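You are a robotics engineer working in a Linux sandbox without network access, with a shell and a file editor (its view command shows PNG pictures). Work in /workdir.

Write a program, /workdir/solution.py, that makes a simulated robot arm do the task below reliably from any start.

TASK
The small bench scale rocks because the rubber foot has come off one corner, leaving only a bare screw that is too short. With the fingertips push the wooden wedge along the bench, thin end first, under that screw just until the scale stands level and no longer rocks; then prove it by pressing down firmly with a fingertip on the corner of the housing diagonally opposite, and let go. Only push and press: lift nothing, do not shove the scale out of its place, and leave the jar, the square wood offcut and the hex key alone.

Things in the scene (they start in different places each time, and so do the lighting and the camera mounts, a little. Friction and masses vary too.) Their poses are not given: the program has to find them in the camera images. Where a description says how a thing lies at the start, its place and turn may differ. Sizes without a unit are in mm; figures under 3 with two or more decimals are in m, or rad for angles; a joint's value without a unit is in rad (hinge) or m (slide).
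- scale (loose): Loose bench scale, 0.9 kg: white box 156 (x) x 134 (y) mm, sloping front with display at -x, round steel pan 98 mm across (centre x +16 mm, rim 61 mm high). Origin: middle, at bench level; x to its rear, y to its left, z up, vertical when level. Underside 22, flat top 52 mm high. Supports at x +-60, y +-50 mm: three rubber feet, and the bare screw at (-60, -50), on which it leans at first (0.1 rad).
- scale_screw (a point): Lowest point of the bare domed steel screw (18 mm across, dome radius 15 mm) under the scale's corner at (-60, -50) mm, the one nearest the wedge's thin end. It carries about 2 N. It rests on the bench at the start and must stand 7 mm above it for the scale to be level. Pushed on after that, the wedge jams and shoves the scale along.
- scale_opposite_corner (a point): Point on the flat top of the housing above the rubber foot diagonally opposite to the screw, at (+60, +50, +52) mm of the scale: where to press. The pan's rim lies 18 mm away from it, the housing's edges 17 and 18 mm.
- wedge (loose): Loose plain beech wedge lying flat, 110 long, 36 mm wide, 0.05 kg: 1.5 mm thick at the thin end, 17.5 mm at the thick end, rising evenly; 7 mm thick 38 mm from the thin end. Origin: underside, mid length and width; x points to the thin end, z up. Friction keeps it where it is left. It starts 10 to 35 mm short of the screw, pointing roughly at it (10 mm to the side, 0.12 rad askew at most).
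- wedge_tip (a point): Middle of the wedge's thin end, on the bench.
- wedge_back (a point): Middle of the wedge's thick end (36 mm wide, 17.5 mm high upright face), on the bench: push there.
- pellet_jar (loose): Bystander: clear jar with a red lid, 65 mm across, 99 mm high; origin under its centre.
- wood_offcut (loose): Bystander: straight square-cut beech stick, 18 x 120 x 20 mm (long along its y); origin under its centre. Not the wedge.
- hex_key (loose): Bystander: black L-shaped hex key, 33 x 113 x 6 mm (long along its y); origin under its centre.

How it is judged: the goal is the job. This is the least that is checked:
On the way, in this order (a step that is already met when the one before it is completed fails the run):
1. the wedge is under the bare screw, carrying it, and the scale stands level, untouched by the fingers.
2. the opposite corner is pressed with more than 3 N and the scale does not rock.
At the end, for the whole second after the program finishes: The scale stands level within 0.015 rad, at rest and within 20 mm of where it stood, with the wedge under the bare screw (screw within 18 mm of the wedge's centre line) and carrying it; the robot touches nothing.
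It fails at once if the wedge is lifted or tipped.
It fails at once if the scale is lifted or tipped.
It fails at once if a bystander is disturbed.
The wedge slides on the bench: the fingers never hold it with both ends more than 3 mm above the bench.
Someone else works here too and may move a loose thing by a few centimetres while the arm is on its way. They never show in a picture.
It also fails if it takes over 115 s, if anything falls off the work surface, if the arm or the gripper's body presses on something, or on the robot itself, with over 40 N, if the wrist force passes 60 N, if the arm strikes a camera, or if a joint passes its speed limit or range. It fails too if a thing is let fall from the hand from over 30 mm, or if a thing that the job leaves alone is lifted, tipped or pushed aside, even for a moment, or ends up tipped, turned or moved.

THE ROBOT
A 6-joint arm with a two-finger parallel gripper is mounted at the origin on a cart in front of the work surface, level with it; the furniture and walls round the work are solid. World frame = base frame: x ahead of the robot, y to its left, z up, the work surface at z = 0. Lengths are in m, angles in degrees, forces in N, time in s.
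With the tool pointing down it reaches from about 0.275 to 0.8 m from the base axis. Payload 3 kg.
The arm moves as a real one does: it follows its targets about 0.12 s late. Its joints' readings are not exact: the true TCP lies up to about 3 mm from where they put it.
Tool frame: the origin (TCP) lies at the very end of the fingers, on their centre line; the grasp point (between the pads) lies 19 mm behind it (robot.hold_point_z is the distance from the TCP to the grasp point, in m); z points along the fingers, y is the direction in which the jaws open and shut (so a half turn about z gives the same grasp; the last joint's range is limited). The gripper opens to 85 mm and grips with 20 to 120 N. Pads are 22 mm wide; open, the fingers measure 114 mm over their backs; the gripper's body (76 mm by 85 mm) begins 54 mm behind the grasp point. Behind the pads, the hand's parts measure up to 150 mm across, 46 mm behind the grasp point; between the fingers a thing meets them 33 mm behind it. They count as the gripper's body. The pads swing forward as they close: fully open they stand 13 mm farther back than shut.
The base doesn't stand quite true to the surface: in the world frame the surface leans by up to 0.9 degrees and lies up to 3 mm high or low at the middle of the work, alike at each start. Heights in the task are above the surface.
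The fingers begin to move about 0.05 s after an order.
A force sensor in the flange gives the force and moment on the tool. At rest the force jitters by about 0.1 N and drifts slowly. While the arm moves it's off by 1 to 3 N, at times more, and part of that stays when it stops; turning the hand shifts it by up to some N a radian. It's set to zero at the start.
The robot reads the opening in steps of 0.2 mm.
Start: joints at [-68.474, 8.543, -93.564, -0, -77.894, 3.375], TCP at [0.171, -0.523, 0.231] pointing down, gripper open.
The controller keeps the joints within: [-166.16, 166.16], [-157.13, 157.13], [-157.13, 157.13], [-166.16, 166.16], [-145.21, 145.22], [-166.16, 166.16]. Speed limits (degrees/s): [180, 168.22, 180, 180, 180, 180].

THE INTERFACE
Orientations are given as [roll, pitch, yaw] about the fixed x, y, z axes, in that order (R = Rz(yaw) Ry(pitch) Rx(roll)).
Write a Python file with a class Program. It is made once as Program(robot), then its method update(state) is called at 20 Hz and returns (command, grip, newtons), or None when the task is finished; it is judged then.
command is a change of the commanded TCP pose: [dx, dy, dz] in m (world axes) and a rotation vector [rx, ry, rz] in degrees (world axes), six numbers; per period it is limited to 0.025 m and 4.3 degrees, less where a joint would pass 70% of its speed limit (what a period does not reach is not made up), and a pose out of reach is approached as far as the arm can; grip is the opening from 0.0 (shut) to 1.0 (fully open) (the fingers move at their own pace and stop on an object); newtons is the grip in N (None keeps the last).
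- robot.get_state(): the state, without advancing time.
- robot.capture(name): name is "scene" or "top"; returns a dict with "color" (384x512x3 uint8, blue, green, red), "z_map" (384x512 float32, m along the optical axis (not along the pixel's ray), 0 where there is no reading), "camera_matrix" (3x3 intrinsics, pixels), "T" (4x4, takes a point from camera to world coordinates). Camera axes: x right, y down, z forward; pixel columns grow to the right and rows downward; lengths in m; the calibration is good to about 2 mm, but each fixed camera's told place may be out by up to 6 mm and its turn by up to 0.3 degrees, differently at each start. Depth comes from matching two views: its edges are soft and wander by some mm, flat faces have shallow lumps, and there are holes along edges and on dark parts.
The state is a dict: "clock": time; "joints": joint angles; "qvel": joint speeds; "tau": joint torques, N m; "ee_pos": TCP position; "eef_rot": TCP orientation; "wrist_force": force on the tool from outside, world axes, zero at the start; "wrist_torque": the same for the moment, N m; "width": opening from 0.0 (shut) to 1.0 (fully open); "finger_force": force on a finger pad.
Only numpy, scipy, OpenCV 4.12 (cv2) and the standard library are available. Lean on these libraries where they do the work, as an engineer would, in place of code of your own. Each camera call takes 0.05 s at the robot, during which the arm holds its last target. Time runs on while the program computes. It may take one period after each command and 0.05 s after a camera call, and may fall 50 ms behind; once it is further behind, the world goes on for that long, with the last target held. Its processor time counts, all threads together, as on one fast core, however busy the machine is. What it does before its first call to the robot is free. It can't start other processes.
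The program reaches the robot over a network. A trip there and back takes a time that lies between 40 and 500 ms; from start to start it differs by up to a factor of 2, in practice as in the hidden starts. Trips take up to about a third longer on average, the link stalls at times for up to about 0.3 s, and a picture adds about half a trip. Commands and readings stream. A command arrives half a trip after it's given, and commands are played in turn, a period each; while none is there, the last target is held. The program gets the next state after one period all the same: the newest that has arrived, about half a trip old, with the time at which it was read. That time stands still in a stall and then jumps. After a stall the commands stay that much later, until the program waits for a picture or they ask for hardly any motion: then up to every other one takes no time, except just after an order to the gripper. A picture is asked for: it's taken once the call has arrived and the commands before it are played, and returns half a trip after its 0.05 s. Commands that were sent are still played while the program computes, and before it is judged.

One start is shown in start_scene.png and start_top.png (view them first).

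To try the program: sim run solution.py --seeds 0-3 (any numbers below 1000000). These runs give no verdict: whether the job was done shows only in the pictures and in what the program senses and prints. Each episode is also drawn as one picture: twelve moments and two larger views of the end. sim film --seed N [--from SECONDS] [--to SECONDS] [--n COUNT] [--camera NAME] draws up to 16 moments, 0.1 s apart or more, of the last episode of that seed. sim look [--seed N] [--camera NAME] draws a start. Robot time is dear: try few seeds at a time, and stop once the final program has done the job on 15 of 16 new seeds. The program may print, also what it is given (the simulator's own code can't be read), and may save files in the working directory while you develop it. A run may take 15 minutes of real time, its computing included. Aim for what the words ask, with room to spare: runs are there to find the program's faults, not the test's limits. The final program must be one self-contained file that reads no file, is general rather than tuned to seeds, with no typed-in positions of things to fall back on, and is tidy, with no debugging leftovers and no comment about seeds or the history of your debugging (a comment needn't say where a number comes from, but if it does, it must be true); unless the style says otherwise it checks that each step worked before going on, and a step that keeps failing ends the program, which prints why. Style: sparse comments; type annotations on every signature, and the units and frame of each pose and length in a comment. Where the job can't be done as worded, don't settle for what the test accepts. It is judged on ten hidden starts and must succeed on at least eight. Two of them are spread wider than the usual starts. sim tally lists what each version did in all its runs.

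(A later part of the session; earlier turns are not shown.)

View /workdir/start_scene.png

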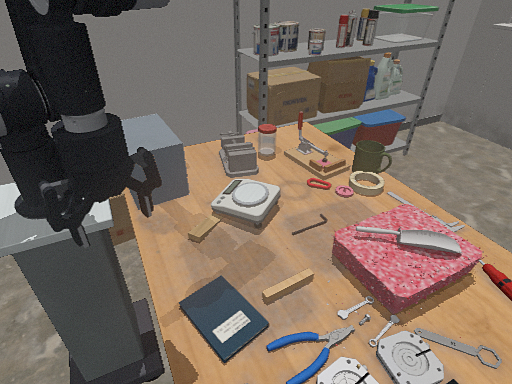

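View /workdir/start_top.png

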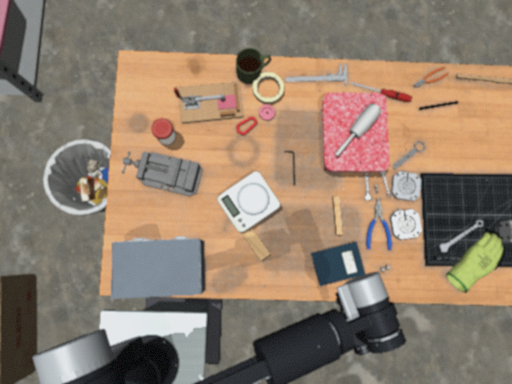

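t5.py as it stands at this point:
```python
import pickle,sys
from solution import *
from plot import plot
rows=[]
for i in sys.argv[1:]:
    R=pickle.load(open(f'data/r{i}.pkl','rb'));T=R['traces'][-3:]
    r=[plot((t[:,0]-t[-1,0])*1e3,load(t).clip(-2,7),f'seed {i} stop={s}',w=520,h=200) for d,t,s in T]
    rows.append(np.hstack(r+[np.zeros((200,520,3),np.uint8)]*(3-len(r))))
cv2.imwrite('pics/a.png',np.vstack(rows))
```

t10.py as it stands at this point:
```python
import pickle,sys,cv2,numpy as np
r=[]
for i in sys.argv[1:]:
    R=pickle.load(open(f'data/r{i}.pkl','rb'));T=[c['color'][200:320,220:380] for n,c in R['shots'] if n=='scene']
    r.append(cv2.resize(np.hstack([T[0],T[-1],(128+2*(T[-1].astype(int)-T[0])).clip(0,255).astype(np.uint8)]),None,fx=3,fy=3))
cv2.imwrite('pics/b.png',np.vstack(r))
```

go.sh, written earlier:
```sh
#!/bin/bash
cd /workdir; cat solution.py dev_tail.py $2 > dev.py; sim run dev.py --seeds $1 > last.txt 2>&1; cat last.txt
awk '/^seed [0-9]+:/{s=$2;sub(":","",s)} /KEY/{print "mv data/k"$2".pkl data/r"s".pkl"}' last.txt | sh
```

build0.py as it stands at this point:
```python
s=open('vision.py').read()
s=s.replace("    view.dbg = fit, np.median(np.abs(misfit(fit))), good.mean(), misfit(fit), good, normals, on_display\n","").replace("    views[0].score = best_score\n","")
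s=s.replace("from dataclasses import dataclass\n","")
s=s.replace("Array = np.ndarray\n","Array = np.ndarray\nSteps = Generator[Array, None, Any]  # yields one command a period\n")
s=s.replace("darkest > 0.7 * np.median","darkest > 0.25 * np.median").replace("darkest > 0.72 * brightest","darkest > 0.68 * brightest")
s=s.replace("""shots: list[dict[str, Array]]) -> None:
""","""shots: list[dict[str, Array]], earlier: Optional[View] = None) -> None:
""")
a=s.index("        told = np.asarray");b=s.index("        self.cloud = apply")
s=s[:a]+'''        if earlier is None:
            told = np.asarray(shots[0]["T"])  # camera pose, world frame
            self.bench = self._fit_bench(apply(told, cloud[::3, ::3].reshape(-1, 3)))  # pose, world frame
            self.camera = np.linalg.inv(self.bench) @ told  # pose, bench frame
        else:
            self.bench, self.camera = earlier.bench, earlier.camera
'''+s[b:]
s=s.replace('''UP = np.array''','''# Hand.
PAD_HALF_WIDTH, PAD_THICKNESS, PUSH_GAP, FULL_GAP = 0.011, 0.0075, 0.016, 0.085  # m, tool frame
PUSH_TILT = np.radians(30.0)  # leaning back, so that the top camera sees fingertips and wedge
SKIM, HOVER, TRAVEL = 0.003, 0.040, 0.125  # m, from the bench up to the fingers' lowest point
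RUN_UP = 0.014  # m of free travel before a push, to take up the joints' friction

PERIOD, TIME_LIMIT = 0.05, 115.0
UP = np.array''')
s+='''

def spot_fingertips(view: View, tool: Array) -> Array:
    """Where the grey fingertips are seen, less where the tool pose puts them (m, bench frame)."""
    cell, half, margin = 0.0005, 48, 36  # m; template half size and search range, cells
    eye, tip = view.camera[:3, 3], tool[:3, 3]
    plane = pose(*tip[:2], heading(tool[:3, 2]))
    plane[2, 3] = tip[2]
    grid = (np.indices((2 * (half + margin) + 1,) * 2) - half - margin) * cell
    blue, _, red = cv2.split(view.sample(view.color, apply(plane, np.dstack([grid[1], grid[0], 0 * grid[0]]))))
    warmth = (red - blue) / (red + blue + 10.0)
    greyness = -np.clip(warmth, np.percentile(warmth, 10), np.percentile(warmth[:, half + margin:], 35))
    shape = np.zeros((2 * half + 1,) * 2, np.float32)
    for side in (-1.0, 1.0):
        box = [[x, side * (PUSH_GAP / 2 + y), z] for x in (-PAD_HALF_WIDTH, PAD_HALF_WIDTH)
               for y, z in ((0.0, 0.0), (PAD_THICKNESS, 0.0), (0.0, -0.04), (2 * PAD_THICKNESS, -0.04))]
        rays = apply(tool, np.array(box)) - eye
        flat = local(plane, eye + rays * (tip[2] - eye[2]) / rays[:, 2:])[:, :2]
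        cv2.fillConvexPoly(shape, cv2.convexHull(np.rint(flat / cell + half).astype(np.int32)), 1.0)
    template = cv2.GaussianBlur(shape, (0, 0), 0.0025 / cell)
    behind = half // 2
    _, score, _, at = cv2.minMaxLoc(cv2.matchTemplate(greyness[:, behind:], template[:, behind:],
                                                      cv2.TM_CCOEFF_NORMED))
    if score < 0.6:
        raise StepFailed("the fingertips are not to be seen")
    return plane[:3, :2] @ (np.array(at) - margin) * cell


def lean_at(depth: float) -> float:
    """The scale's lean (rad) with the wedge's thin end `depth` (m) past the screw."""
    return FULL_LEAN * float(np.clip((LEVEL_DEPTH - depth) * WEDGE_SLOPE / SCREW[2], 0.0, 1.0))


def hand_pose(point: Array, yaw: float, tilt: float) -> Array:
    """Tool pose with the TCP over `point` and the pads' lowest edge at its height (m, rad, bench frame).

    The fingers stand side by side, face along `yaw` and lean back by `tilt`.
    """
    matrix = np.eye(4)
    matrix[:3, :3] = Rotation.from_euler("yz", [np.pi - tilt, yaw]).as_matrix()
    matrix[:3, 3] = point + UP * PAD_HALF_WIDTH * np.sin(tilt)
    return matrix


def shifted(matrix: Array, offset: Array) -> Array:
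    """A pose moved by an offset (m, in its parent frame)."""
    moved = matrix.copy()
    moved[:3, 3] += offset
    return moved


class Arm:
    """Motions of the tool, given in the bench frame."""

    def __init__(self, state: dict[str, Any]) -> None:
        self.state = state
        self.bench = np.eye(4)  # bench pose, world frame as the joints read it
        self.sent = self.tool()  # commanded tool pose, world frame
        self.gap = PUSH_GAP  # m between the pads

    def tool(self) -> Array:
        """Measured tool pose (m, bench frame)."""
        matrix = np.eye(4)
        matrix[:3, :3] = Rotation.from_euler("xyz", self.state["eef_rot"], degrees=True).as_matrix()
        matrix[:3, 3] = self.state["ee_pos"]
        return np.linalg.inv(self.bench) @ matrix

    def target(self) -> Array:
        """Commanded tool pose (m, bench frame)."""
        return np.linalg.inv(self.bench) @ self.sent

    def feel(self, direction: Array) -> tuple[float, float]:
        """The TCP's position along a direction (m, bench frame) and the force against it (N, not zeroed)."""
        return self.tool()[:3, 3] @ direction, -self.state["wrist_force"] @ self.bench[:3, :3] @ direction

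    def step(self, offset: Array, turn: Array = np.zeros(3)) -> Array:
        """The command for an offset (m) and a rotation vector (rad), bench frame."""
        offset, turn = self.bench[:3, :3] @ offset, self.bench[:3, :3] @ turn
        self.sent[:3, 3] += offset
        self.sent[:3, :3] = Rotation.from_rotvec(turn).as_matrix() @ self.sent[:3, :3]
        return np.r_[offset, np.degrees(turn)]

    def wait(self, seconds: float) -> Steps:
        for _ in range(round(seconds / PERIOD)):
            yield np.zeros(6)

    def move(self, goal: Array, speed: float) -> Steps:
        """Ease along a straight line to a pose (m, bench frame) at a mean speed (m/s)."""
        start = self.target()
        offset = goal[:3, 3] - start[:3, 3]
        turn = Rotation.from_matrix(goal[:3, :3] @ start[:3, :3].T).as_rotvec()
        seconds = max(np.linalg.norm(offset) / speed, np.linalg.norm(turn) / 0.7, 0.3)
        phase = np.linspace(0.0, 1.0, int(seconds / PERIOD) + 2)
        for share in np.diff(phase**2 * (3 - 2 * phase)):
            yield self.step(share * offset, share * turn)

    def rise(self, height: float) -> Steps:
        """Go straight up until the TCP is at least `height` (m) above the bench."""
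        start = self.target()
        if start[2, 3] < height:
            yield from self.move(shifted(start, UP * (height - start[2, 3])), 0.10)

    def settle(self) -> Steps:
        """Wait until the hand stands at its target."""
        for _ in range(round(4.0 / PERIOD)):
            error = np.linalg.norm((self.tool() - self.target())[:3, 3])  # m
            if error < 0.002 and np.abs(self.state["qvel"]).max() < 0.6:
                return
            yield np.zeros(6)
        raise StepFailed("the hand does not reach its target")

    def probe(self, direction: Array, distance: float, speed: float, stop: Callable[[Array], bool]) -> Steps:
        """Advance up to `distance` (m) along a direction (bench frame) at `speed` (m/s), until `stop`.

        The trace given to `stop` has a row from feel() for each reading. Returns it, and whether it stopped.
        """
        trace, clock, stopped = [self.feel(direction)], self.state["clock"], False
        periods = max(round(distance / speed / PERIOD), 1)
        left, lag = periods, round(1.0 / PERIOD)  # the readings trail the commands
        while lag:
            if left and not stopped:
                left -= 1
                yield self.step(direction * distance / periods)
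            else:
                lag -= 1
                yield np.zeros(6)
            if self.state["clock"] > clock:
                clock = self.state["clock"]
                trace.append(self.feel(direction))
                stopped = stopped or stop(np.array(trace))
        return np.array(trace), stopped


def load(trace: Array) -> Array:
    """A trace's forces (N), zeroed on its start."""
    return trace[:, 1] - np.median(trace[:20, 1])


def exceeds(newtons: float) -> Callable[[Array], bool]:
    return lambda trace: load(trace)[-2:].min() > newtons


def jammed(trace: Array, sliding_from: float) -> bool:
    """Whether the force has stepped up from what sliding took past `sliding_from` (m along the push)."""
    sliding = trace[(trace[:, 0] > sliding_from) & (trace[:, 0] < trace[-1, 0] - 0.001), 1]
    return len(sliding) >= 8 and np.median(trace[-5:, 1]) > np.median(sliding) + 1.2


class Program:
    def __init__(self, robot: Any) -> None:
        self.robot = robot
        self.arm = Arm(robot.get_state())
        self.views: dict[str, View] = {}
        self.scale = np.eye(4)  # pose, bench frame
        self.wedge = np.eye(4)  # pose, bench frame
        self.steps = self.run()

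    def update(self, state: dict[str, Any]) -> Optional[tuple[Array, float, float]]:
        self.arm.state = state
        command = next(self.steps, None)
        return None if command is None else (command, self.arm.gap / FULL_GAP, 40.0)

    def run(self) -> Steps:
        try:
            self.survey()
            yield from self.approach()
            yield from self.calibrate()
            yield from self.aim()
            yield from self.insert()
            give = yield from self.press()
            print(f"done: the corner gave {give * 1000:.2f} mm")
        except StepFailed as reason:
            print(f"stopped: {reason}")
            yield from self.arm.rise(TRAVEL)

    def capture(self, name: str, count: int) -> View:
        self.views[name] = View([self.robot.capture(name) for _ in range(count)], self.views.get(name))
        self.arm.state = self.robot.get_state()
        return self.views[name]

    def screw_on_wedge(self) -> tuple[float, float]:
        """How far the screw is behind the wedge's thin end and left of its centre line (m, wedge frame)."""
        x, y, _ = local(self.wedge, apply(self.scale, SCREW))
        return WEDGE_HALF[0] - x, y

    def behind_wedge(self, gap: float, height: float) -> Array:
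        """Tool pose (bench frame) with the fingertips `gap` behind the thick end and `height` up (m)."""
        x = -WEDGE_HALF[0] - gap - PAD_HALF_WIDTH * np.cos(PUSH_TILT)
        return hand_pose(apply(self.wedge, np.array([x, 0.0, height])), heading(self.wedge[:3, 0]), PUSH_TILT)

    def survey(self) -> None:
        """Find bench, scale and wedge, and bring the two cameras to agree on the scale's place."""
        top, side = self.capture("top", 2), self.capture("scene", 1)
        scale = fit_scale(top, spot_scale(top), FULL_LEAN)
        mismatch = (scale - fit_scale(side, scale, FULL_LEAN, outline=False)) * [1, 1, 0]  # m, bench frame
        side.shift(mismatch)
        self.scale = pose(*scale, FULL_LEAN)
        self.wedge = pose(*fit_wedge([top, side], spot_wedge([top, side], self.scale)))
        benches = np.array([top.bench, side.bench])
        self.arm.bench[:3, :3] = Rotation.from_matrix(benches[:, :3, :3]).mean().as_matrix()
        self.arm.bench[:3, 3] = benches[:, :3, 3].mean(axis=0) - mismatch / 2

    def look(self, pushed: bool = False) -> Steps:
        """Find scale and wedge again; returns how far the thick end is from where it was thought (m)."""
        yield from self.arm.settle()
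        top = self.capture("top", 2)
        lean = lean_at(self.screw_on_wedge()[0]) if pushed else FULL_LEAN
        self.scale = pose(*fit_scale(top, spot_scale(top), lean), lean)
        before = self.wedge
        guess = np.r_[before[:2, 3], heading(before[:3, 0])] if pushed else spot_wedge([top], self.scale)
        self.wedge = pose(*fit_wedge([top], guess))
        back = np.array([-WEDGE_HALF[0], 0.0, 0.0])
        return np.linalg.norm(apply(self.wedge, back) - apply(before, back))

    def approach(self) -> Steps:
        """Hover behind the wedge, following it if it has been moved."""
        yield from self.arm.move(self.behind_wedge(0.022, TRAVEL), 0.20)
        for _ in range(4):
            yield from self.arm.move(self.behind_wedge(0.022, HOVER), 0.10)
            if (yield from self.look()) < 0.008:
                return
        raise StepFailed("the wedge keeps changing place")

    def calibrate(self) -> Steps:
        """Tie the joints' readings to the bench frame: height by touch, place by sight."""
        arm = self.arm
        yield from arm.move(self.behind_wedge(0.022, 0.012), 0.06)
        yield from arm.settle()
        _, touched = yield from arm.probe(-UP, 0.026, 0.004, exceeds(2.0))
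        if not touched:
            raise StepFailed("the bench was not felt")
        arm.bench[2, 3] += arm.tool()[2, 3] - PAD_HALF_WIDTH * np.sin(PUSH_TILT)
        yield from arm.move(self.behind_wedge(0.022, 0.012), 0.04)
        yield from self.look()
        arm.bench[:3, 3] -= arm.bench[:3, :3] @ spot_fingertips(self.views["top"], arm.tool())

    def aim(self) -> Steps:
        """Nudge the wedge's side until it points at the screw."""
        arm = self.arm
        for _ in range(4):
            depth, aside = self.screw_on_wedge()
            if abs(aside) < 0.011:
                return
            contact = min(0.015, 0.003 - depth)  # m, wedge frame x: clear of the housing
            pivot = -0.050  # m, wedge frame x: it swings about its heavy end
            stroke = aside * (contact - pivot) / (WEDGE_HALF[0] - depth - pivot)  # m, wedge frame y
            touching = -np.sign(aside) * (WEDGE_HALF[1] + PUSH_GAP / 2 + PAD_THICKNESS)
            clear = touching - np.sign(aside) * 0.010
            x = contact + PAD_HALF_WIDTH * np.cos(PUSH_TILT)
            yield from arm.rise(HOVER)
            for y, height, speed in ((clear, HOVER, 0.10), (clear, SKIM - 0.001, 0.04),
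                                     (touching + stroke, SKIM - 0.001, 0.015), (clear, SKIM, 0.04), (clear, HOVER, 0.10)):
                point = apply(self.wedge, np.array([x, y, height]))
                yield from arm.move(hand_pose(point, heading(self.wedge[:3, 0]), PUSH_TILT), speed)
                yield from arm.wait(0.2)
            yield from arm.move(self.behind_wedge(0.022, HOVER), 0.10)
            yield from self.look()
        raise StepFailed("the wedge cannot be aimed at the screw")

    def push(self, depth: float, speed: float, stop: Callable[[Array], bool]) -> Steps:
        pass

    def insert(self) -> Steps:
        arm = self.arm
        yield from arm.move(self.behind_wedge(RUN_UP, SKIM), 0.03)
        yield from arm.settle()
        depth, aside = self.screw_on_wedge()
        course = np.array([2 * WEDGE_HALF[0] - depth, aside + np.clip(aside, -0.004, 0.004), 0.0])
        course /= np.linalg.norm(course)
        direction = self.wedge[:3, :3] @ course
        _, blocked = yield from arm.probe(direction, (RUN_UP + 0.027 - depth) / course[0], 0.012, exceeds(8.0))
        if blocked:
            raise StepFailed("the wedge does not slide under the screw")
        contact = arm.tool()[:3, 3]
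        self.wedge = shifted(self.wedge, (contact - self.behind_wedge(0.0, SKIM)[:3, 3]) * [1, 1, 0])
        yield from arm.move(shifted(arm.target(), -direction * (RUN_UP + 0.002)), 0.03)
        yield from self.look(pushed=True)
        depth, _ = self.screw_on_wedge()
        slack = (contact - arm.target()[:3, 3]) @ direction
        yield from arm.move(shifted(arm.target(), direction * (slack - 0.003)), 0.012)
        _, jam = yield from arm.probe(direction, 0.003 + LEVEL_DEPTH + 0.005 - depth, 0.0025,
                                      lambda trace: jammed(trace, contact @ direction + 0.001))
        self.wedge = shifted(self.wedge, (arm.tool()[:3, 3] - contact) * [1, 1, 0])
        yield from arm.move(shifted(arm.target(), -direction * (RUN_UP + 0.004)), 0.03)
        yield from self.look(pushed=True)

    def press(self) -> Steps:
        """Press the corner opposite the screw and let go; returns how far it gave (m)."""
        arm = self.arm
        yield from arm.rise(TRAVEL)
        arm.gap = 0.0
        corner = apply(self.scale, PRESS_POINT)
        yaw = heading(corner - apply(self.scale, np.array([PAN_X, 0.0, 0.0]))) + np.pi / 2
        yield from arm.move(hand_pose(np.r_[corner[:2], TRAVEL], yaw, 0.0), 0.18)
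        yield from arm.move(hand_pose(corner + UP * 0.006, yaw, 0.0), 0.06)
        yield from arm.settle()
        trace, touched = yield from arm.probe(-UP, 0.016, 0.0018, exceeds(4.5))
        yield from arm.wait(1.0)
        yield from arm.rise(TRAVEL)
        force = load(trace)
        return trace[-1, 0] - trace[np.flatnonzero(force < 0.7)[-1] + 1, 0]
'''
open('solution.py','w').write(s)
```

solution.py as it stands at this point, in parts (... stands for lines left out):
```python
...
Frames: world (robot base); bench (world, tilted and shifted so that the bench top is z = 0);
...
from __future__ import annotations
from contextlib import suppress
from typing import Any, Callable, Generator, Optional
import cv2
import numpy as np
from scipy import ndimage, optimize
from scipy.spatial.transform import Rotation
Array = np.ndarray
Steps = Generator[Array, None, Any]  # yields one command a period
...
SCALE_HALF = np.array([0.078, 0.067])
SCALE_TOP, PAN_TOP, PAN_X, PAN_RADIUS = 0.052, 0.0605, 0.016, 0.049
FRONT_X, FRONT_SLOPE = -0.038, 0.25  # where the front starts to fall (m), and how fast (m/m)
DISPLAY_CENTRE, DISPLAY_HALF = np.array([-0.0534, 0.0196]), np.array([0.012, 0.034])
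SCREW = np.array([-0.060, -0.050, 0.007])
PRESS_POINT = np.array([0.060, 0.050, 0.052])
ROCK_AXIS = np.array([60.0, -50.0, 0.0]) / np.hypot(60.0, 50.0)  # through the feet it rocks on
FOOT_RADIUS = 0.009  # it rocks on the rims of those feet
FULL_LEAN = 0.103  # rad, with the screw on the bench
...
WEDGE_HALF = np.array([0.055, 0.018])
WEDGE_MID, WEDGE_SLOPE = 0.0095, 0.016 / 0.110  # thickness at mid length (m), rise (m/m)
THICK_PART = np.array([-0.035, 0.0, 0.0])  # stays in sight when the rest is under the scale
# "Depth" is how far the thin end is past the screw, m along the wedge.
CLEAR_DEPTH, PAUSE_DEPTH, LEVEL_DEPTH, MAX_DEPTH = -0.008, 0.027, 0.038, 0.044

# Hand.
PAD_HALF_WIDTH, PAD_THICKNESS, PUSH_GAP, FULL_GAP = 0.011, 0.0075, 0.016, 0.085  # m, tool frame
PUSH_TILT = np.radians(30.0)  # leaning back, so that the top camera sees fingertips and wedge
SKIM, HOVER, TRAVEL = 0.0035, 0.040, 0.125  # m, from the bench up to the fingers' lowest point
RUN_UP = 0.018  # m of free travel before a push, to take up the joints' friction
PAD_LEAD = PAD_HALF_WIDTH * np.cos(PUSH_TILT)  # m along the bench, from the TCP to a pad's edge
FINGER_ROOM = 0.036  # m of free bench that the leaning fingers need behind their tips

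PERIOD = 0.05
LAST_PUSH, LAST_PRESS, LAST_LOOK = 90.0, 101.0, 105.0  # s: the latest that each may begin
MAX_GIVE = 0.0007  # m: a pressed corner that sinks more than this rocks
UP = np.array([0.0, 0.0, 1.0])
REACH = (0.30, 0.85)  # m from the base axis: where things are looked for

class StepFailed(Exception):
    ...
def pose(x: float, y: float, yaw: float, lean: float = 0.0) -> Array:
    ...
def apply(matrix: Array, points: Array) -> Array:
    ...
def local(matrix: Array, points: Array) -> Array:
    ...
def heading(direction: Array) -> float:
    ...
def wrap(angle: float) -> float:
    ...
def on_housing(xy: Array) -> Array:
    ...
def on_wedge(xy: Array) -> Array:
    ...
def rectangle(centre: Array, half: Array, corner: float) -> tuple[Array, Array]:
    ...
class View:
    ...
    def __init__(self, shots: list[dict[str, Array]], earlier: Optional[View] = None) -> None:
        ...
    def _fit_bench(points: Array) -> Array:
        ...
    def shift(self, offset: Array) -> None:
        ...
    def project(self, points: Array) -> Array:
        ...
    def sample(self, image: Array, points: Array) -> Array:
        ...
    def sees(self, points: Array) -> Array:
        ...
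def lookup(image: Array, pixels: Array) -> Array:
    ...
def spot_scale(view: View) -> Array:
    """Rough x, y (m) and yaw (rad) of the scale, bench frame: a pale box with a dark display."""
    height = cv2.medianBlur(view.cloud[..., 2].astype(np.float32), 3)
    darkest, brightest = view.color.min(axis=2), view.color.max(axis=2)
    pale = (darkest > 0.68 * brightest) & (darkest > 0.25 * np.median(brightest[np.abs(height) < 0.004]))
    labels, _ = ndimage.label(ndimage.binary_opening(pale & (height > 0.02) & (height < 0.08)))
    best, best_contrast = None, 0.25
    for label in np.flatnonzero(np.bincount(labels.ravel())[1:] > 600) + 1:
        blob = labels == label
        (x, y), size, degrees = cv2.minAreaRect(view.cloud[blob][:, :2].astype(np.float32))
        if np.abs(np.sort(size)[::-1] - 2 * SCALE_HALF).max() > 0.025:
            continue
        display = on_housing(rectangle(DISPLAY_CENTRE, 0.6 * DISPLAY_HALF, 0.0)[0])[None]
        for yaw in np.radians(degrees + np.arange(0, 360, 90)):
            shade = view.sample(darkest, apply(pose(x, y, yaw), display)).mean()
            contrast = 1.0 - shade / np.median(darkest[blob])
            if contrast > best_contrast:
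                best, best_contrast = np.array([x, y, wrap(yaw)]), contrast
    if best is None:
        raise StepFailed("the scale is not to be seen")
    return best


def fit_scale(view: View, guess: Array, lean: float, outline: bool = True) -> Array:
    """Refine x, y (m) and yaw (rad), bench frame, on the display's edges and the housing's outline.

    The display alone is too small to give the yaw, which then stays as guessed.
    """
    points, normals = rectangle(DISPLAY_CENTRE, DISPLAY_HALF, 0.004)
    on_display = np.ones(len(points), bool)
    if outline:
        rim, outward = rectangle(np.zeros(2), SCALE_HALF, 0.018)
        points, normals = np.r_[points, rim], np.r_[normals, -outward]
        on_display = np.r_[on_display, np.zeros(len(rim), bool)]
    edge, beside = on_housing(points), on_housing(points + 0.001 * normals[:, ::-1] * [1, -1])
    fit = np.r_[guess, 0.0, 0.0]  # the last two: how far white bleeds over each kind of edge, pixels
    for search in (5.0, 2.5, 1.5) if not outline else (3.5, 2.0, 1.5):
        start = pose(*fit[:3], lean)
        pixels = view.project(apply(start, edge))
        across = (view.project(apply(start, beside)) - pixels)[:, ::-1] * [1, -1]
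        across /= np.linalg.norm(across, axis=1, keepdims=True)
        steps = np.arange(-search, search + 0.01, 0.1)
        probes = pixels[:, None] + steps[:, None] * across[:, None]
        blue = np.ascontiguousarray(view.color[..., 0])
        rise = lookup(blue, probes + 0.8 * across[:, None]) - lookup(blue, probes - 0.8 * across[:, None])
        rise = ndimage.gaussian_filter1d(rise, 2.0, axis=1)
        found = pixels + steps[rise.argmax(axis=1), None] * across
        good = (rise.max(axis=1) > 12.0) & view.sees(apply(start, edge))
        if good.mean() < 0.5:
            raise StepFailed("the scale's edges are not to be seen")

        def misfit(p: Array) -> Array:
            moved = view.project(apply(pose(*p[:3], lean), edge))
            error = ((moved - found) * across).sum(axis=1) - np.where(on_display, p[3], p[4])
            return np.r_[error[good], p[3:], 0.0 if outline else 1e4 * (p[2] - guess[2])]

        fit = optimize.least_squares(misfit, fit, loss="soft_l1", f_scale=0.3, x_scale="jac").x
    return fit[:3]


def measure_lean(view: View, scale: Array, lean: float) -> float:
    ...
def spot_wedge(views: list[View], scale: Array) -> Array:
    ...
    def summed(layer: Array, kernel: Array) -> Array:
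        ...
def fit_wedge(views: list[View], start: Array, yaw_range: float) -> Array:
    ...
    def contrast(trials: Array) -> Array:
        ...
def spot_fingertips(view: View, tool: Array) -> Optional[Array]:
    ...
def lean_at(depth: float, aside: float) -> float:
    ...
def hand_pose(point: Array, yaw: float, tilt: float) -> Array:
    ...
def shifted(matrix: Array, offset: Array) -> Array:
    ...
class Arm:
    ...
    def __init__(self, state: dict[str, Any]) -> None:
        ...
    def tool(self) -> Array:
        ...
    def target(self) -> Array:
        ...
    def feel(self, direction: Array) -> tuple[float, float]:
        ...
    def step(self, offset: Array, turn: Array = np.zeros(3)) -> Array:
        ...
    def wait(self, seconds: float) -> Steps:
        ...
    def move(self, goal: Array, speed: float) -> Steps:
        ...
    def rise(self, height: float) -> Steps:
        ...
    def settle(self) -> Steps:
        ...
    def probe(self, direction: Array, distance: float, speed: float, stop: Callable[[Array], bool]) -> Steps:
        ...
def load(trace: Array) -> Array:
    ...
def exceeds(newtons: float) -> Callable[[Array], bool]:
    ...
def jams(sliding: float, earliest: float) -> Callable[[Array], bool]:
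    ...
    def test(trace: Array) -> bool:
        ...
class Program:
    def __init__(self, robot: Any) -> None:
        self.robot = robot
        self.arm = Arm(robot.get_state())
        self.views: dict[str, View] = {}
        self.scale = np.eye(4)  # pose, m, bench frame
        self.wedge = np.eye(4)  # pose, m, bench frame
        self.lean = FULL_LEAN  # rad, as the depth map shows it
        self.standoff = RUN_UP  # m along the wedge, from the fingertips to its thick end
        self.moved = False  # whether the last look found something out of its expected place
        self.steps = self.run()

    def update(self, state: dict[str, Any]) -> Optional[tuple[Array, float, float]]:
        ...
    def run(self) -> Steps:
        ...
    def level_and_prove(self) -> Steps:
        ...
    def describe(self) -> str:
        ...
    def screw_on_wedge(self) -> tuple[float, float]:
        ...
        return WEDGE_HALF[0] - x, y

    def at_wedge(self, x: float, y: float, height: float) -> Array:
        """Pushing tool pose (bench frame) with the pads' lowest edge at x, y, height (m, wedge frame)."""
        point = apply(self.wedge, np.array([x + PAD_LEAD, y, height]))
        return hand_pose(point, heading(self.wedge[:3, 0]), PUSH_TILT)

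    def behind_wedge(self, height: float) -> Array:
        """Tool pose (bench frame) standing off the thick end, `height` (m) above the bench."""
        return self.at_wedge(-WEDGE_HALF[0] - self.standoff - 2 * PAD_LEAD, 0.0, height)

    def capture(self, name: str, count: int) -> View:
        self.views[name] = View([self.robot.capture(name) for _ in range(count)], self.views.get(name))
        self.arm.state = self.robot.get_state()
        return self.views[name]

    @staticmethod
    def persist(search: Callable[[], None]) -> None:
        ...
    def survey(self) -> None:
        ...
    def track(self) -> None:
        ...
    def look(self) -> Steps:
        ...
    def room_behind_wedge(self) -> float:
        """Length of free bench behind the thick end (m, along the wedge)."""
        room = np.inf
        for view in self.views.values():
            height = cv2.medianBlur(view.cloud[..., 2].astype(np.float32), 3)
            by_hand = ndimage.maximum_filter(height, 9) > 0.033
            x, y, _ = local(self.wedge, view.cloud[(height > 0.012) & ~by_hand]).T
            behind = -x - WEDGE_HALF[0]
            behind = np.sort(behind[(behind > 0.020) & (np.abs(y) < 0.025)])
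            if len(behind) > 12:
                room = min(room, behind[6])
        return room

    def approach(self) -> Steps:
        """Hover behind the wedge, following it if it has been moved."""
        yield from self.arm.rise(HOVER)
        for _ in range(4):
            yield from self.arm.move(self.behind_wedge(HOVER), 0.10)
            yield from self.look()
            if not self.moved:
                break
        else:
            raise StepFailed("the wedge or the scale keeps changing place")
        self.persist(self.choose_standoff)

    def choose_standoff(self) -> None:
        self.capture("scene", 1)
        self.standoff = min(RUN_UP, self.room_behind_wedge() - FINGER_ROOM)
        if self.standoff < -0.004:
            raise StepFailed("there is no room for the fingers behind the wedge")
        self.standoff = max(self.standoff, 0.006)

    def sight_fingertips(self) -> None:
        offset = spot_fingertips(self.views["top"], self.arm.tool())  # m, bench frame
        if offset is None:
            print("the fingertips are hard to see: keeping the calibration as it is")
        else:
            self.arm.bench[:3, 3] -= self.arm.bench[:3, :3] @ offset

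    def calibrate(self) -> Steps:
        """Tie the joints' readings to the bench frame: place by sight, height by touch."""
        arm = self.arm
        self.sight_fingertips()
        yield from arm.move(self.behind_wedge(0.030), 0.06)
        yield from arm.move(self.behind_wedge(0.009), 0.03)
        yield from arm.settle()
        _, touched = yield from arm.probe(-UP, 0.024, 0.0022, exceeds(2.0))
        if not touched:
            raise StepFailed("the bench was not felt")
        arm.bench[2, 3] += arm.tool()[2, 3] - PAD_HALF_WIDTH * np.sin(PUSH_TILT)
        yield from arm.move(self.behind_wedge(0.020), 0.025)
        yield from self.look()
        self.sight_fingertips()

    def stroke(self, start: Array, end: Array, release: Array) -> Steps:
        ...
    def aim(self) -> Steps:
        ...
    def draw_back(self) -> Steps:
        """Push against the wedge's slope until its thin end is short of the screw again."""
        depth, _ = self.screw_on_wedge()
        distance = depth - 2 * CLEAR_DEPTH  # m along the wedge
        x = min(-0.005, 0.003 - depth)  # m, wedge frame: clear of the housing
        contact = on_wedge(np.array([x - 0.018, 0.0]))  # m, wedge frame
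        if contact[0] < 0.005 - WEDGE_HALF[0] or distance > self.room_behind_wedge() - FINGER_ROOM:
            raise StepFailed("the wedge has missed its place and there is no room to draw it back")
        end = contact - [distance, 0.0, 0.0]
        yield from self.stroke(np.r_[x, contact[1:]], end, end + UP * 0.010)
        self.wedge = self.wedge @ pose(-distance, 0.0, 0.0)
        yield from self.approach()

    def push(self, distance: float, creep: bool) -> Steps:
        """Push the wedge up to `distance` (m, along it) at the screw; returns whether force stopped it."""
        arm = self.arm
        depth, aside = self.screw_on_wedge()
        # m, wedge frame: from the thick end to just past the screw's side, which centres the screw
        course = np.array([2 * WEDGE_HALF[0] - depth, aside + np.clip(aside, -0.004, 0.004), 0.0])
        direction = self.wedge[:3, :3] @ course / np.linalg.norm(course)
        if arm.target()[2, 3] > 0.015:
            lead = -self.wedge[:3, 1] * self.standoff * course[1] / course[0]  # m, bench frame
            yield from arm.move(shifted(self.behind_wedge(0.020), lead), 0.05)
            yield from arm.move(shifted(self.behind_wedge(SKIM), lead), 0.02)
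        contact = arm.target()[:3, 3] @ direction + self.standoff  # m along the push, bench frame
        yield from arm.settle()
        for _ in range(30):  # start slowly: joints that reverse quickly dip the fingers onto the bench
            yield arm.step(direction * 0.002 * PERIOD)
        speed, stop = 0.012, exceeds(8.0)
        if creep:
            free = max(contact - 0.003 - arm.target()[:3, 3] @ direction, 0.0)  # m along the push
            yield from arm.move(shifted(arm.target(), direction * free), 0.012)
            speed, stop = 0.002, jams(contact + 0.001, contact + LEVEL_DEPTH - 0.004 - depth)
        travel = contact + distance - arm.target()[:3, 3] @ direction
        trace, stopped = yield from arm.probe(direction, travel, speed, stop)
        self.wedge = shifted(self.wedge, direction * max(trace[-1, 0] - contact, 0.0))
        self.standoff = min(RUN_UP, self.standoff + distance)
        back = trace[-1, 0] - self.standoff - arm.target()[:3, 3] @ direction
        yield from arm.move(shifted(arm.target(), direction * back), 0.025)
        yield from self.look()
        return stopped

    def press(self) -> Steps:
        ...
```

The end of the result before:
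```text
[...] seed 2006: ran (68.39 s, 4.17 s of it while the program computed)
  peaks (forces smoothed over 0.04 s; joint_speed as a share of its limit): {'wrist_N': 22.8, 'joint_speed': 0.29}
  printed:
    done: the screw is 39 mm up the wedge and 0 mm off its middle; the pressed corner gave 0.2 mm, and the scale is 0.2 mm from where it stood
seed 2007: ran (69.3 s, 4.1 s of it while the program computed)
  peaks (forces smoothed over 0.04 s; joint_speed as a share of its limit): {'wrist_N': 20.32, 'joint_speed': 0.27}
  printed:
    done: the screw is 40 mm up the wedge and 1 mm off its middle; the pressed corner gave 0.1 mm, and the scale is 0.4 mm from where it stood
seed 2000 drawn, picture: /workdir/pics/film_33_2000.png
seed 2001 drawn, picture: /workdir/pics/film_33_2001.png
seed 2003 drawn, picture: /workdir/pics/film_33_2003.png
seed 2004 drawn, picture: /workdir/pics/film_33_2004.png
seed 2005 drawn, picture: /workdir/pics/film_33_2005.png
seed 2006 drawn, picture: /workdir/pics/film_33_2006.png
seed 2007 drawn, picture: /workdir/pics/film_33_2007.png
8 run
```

```bash
cd /workdir; ./go.sh 2001-2002; python3 - <<'E'
import pickle,cv2,numpy as np
r=[]
for i in (2001,2002):
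    R=pickle.load(open(f'data/r{i}.pkl','rb'));g=lambda k:[c['color'] for n,c in R['shots'] if n==k]
    r.append(cv2.resize(np.hstack([g('top')[0][120:320,150:400],g('scene')[0][130:330,130:380],g('scene')[-1][130:330,130:380]]),None,fx=2.2,fy=2.2))
cv2.imwrite('pics/b.png',np.vstack(r))
E
```

View /workdir/pics/b.png

```text
seed 2001: ran (11.3 s, 1.38 s of it while the program computed)
  peaks (forces smoothed over 0.04 s; joint_speed as a share of its limit): {'wrist_N': 0.96, 'joint_speed': 0.29}
  printed:
    survey t=1.7 S [ 498.5 -326.2 -224.7] W [ 411.  -438.3 1406.7] screw [-23.2  -5. ] lean 0.103 
    look exp [-23.2  -5. ] t=6.4 S [ 498.6 -326.2 -224.1] W [ 412.2 -440.  1406.7] screw [-24.8  -3.7] lean 0.114 
      room 31
      room 30
      room 30
    stopped: there is no room for the fingers behind the wedge
    KEY 38326956
seed 2002: ran (5.86 s)
  peaks (forces smoothed over 0.04 s; joint_speed as a share of its limit): {'wrist_N': 0.03, 'joint_speed': 0.0}
  printed:
    stopped: the scale is not to be seen
    KEY 12821782
seed 2001 drawn, picture: /workdir/pics/film_35_2001.png
2 run
```

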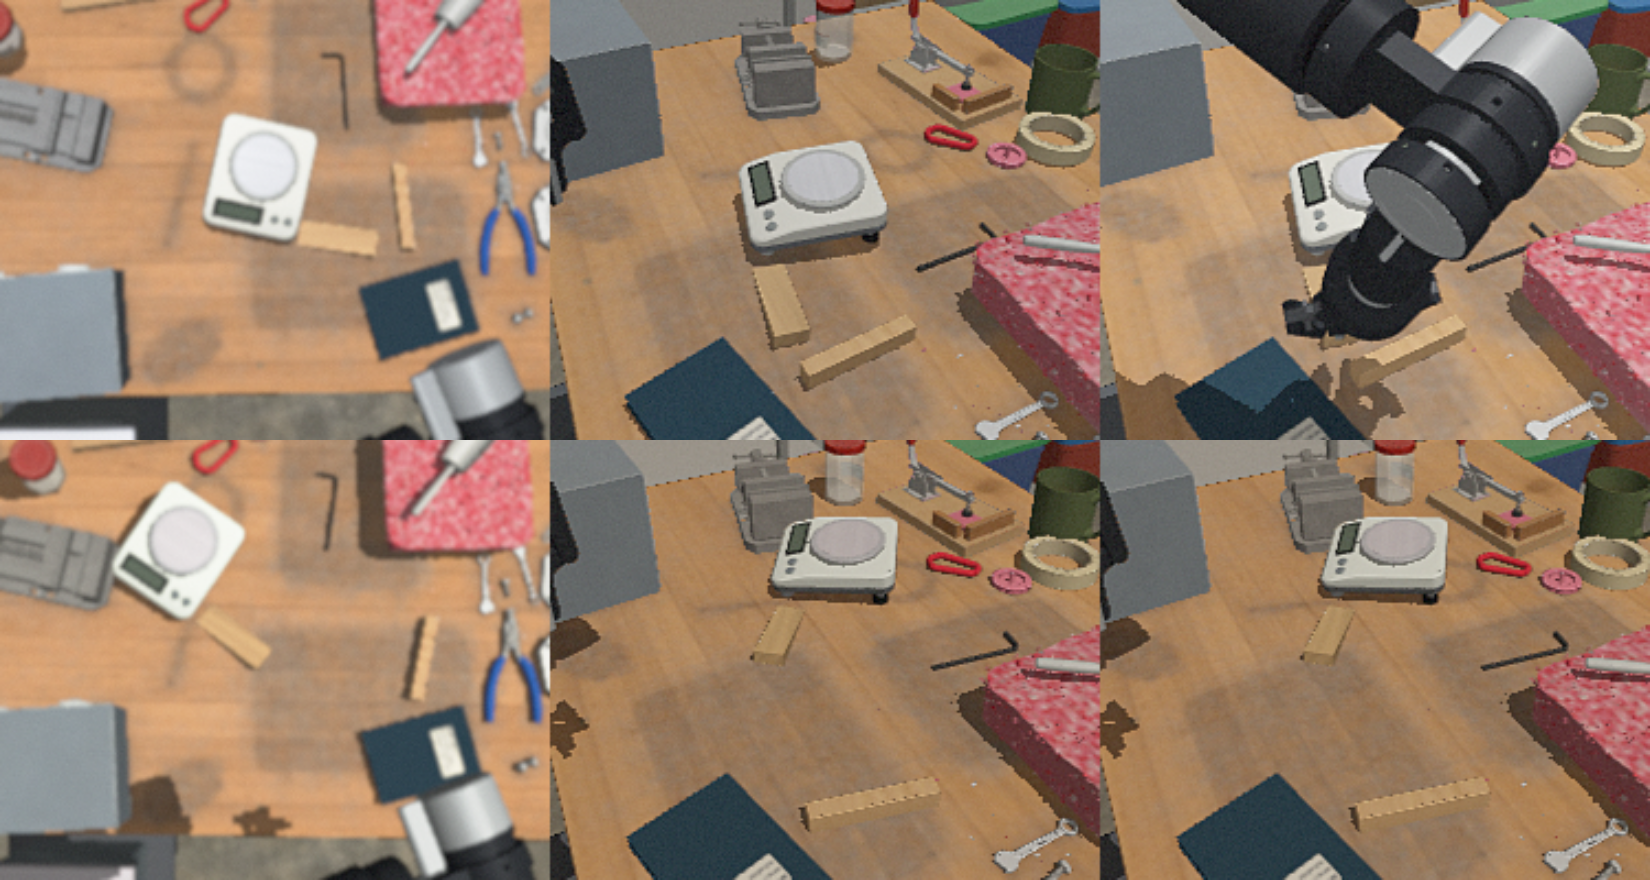

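```bash
cd /workdir; cp solution.py old4.py; cat > build5.py <<'E'
s=open('solution.py').read()
def rep(a,b):
    global s
    assert s.count(a)==1,a
    s=s.replace(a,b)
def span(a,b,t):
    global s
    i=s.index(a);j=s.index(b,i);s=s[:i]+t+s[j:]
span("    labels, _ = ndimage.label","def fit_scale",'''    cell = 0.004  # m
    grid = np.mgrid[0.2:REACH[1]:cell, -REACH[1]:REACH[1]:cell]
    grid = np.dstack([*grid, np.full(grid.shape[1:], SCALE_TOP)])  # m, bench frame
    housing = view.sample((pale & (height > 0.02) & (height < 0.08)).astype(np.float32), grid)
    patch = np.dstack([*(np.indices((65, 65)) - 32) * cell, np.zeros((65, 65))])
    matches = []
    for yaw in np.radians(np.arange(0, 180, 4)):
        outside = (np.abs(local(pose(0.0, 0.0, yaw), patch)[..., :2]) - SCALE_HALF).max(axis=2)  # m
        box, grown = (np.clip(0.5 - (outside - margin) / cell, 0.0, 1.0) for margin in (0.0, 0.016))
        score = cv2.filter2D(housing, -1, box / box.sum() - (grown - box) / (grown - box).sum())
        matches.append((score.max(), *grid.reshape(-1, 3)[score.argmax(), :2], yaw))
    score, x, y, yaw = max(matches)
    yaws = yaw + np.arange(4) * np.pi / 2
    display = on_housing(rectangle(DISPLAY_CENTRE, 0.6 * DISPLAY_HALF, 0.0)[0])[None]
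    around = on_housing(rectangle(DISPLAY_CENTRE, DISPLAY_HALF + 0.006, 0.0)[0])[None]
    shades = [np.median(view.sample(darkest, apply(pose(x, y, turn), display))
                        .mean() / view.sample(darkest, apply(pose(x, y, turn), around)).mean()) for turn in yaws]
    if score < 0.6 or min(shades) > 0.8:
        raise StepFailed("the scale is not to be seen")
    return np.array([x, y, wrap(yaws[np.argmin(shades)])])


''')
span("    shades = [np.median","    if score < 0.6",'''    inner, outer = (np.array([view.sample(darkest, apply(pose(x, y, turn), ring)).mean() for turn in yaws])
                    for ring in (display, around))
    shades = inner / (outer + 1.0)
''')
rep("min(shades) > 0.8","shades.min() > 0.8");rep("np.argmin(shades)","shades.argmin()")
rep('''FINGER_ROOM = 0.036  # m of free bench that the leaning fingers need behind their tips
''','''FINGER_ROOM = 0.036  # m of free bench that the leaning fingers need behind the thick end
# With less room the pads' ends bear on the thick end's top edge. In m: the height of their
# lowest edge, how far that is behind the thick end, and the free bench needed.
HIGH_SKIM, HIGH_REACH, HIGH_ROOM = 0.0125, 0.010, 0.016
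''')
rep("SKIM, HOVER, TRAVEL = 0.0035, 0.040, 0.125  # m, from the bench up to the fingers' lowest point","SKIM, OVER, HOVER, TRAVEL = 0.0035, 0.030, 0.040, 0.125  # m, from the bench up to the pads' lowest edge")
rep('''        self.standoff = RUN_UP  # m along the wedge, from the fingertips to its thick end
''','''        self.room = np.inf  # m along the wedge: free bench behind its thick end
        self.standoff = RUN_UP  # m along the wedge, from the lowered fingertips to its thick end
''')
span("    def behind_wedge","    def capture",'''    def behind_wedge(self, height: float, distance: float = RUN_UP + 2 * PAD_LEAD) -> Array:
        """Tool pose (bench frame) with the pads' lowest edge `height` up, `distance` off the thick end (m)."""
        return self.at_wedge(-WEDGE_HALF[0] - distance, 0.0, height)

    def cramped(self) -> bool:
        return self.room < FINGER_ROOM + 0.009

    def stance(self) -> tuple[float, float, float]:
        """The pads' lowest edge in a push: height, distance behind the thick end, run-up (m, wedge frame)."""
        if self.cramped():
            return HIGH_SKIM, HIGH_REACH, min(RUN_UP, self.room - HIGH_ROOM)
        return SKIM, 2 * PAD_LEAD, min(RUN_UP, self.room - FINGER_ROOM)

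''')
rep("(behind > 0.020)","(behind > 0.013)")
span("        self.persist(self.choose_standoff)","    def sight_fingertips",'''        self.persist(self.check_room)

    def check_room(self) -> None:
        self.capture("scene", 1)
        self.room = self.room_behind_wedge()
        if self.room < HIGH_ROOM + 0.002:
            raise StepFailed("there is no room for the fingers behind the wedge")

''')
span("        yield from arm.move(self.behind_wedge(0.030), 0.06)","        yield from self.look()",'''        _, reach, run_up = self.stance()
        spot = np.array([-WEDGE_HALF[0] - reach - run_up, 0.0, 0.0])  # m, wedge frame
        if self.cramped():
            spot = on_wedge(THICK_PART[:2])
        yield from arm.move(self.at_wedge(*spot[:2], HOVER), 0.08)
        yield from arm.move(self.at_wedge(*(spot + UP * 0.009)), 0.035)
        yield from arm.settle()
        _, touched = yield from arm.probe(-UP, 0.024, 0.0022, exceeds(2.0))
        if not touched:
            raise StepFailed("the bench was not felt")
        arm.bench[2, 3] += arm.tool()[2, 3] - self.at_wedge(*spot)[2, 3]
        yield from arm.move(self.at_wedge(*spot[:2], OVER), 0.025)
        yield from arm.move(self.behind_wedge(OVER), 0.08)
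''')
rep("distance > self.room_behind_wedge() - FINGER_ROOM","distance > self.room - HIGH_ROOM")
span("        if arm.target()[2, 3] > 0.015:","        contact = arm.target()",'''        height, reach, run_up = self.stance()
        if arm.target()[2, 3] > self.behind_wedge(SKIM)[2, 3] + 0.004:
            self.standoff = run_up
            lead = -self.wedge[:3, 1] * run_up * course[1] / course[0]  # m, bench frame
            yield from arm.move(shifted(self.behind_wedge(OVER, reach + run_up), lead), 0.05)
            yield from arm.move(shifted(self.behind_wedge(height, reach + run_up), lead), 0.025)
''')
span("        self.wedge = shifted(self.wedge, direction * max(trace","        back = trace",'''        advance = max(trace[-1, 0] - contact, 0.0)  # m along the push
        self.wedge, self.room = shifted(self.wedge, direction * advance), self.room + advance
        self.standoff = min(RUN_UP + 2 * PAD_LEAD - reach, self.standoff + advance)
''')
open('solution.py','w').write(s)
E
python3 build5.py; python3 -m pyflakes solution.py
cat > t11.py <<'E'
import pickle,glob,time
from solution import *
import old4
for f in sorted(glob.glob('data/r*.pkl')):
    R=pickle.load(open(f,'rb'));T=[c for n,c in R['shots'] if n=='top'];v0=View(T[:2]);o=[]
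    for k in range(0,len(T),2):
        v=View(T[k:k+2],v0);t=time.process_time();g=spot_scale(v);t=time.process_time()-t;a=fit_scale(v,g,.05)
        try: b=old4.fit_scale(v,old4.spot_scale(v),.05)
        except old4.StepFailed: b=a
        o.append(np.r_[abs(a-g),abs(a-b)]*1e3)
    print(f,np.max(o,0).round(1),round(t,2))
E
python3 t11.py; ./go.sh 2001,2002,129; python3 t5.py 2001 2002 129; python3 t10.py 2001 129
```

View /workdir/pics/a.png

View /workdir/pics/b.png

```text
data/r110.pkl [5.4 3.  7.  0.  0.  0.3] 0.16
data/r115.pkl [ 5.1  3.4 41.6  0.   0.   0.3] 0.16
data/r117.pkl [5.3 0.7 7.1 0.  0.  0.2] 0.16
data/r128.pkl [ 4.1  4.3 40.9  0.   0.   0.2] 0.16
data/r129.pkl [ 5.1  3.6 49.7  0.   0.   0.2] 0.17
data/r134.pkl [ 4.6  3.8 36.7  0.   0.   0.5] 0.17
data/r2.pkl [ 4.7  3.4 39.5  0.   0.   0.2] 0.17
data/r2001.pkl [ 0.7  2.2 15.1  0.   0.   0.1] 0.17
data/r2002.pkl [ 3.5  2.9 23.6  0.   0.   0. ] 0.17
data/r3.pkl [5.3 3.9 7.9 0.  0.  0.2] 0.17
data/r4.pkl [5.  3.5 4.9 0.  0.  0.2] 0.18
data/r5.pkl [ 4.2  4.3 40.8  0.   0.   0.4] 0.18
data/r6.pkl [ 3.6  4.  12.7  0.   0.   0.2] 0.17
data/r7.pkl [ 4.4  2.3 57.9  0.   0.   0.2] 0.17
seed 2001: ran (71.04 s, 4.94 s of it while the program computed)
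  peaks (forces smoothed over 0.04 s; joint_speed as a share of its limit): {'wrist_N': 18.01, 'joint_speed': 0.29}
  printed:
    survey t=1.7 S [ 498.5 -326.2 -225.2] W [ 411.  -438.4 1406.2] screw [-23.3  -4.9] lean 0.103 
    look exp [-23.3  -4.9] t=6.5 S [ 498.6 -326.2 -224. ] W [ 412.3 -440.  1393. ] screw [-24.7  -2.4] lean 0.110 
      room 30
      tips [3.3 1.5 0. ]
      probe t=18.7 went 16.5 of 24.0 stop=True F=11.1 z=13.6
    look exp [-24.7  -2.4] t=21.9 S [ 498.6 -326.2 -223.6] W [ 411.8 -440.1 1406.2] screw [-24.8  -4. ] lean 0.116 
      tips [-0.8  1.2  0. ]
      probe t=32.5 went 63.4 of 62.7 stop=False F=1.4 z=18.6
    look exp [26.8 -0.9] t=35.4 S [ 498.4 -326.3 -223.4] W [ 425.3 -386.9 1396.2] screw [29.7  1. ] lean 0.029 
      probe t=48.9 went 19.8 of 17.3 stop=True F=2.8 z=9.5
    look exp [40.   0.7] t=51.4 S [ 498.4 -325.9 -227.1] W [ 426.8 -375.6 1396.2] screw [40.4  0.7] lean 0.004 
      probe t=61.6 went 7.7 of 16.0 stop=True F=17.3 z=53.8
      give 0.11
    look exp [40.4  0.7] t=68.2 S [ 498.4 -325.9 -227.3] W [ 426.8 -375.6 1396.2] screw [40.3  0.7] lean 0.018 
      room 94
    done: the screw is 40 mm up the wedge and 1 mm off its middle; the pressed corner gave 0.1 mm, and the scale is 0.4 mm from where it stood
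    KEY 38326956
seed 2002: ran (80.26 s, 5.9 s of it while the program computed)
  peaks (forces smoothed over 0.04 s; joint_speed as a share of its limit): {'wrist_N': 15.99, 'joint_speed': 0.31}
  printed:
    survey t=1.3 S [ 593.8 -206.3 -584.8] W [ 474.8 -286.8  928.3] screw [-27.   10.1] lean 0.103 
    look exp [-27.   10.1] t=6.3 S [ 593.8 -206.3 -584.6] W [ 473.  -289.2  910.3] screw [-29.8  11.5] lean 0.112 
      room 173
      tips [0.7 2.6 0. ]
      probe t=17.4 went 14.3 of 24.0 stop=True F=13.1 z=0.8
    look exp [-29.8  11.5] t=20.2 S [ 593.8 -206.3 -584.4] W [ 472.7 -289.8  910.3] screw [-30.5  11.6] lean 0.113 
      tips [-0.8  0.6  0. ]
    look exp [-31.   0.] t=30.2 S [ 593.8 -206.3 -584.2] W [ 469.6 -289.8  947.5] screw [-32.6   5.9] lean 0.109 
      room 171
      probe t=42.4 went 77.0 of 74.6 stop=False F=1.2 z=9.6
    look exp [26.8  1.8] t=44.6 S [ 593.5 -206.5 -582.2] W [ 499.4 -238.   949.6] screw [27.1 -0. ] lean 0.037 
      probe t=58.8 went 25.1 of 19.9 stop=True F=3.0 z=9.6
    look exp [43.3 -0. ] t=61.0 S [ 594.  -205.9 -589.5] W [ 508.4 -224.6  952. ] screw [41.9 -0.4] lean 0.020 
      probe t=70.8 went 7.2 of 16.0 stop=True F=15.7 z=54.3
      give 0.11
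    look exp [41.9 -0.4] t=77.5 S [ 594.  -205.9 -588.5] W [ 507.7 -225.9  950.5] screw [40.5 -0.2] lean 0.007 
      room 243
    done: the screw is 41 mm up the wedge and 0 mm off its middle; the pressed corner gave 0.1 mm, and the scale is 0.4 mm from where it stood
    KEY 12821782
seed 129: ran (68.91 s, 5.21 s of it while the program computed)
  peaks (forces smoothed over 0.04 s; joint_speed as a share of its limit): {'wrist_N': 16.49, 'joint_speed': 0.29}
  printed:
    survey t=1.6 S [ 566.9 -332.  -441.6] W [ 469.  -414.9 1095.8] screw [-11.2   9.2] lean 0.103 
    look exp [-11.2   9.2] t=6.6 S [ 566.9 -332.  -442.1] W [ 467.3 -417.3 1100.6] screw [-14.1   8.5] lean 0.112 
      room 48
      tips [-1.9 -6.9  0. ]
      probe t=17.9 went 14.1 of 24.0 stop=True F=11.3 z=1.1
    look exp [-14.1   8.5] t=21.8 S [ 567.  -332.1 -442.4] W [ 467.2 -417.6 1100.6] screw [-14.5   8.5] lean 0.121 
      tips [0.  1.1 0. ]
      probe t=31.5 went 51.5 of 50.8 stop=False F=2.3 z=9.6
    look exp [26.7  4.3] t=34.0 S [ 566.8 -332.1 -438.9] W [ 481.5 -377.9 1105.1] screw [27.5  3. ] lean 0.029 
      probe t=46.8 went 22.9 of 19.5 stop=True F=2.9 z=9.6
    look exp [40.5  2.1] t=49.2 S [ 567.  -331.6 -446. ] W [ 486.4 -366.6 1108.7] screw [38.7  2.7] lean 0.006 
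      probe t=59.3 went 7.5 of 16.0 stop=True F=15.5 z=54.1
      give 0.13
    look exp [38.7  2.7] t=66.0 S [ 567.  -331.6 -446.4] W [ 486.2 -366.5 1109.9] screw [38.7  2.4] lean 0.023 
      room 106
    done: the screw is 39 mm up the wedge and 2 mm off its middle; the pressed corner gave 0.1 mm, and the scale is 0.5 mm from where it stood
    KEY 27497775
seed 129 drawn, picture: /workdir/pics/film_38_129.png
seed 2001 drawn, picture: /workdir/pics/film_38_2001.png
seed 2002 drawn, picture: /workdir/pics/film_38_2002.png
3 run
```

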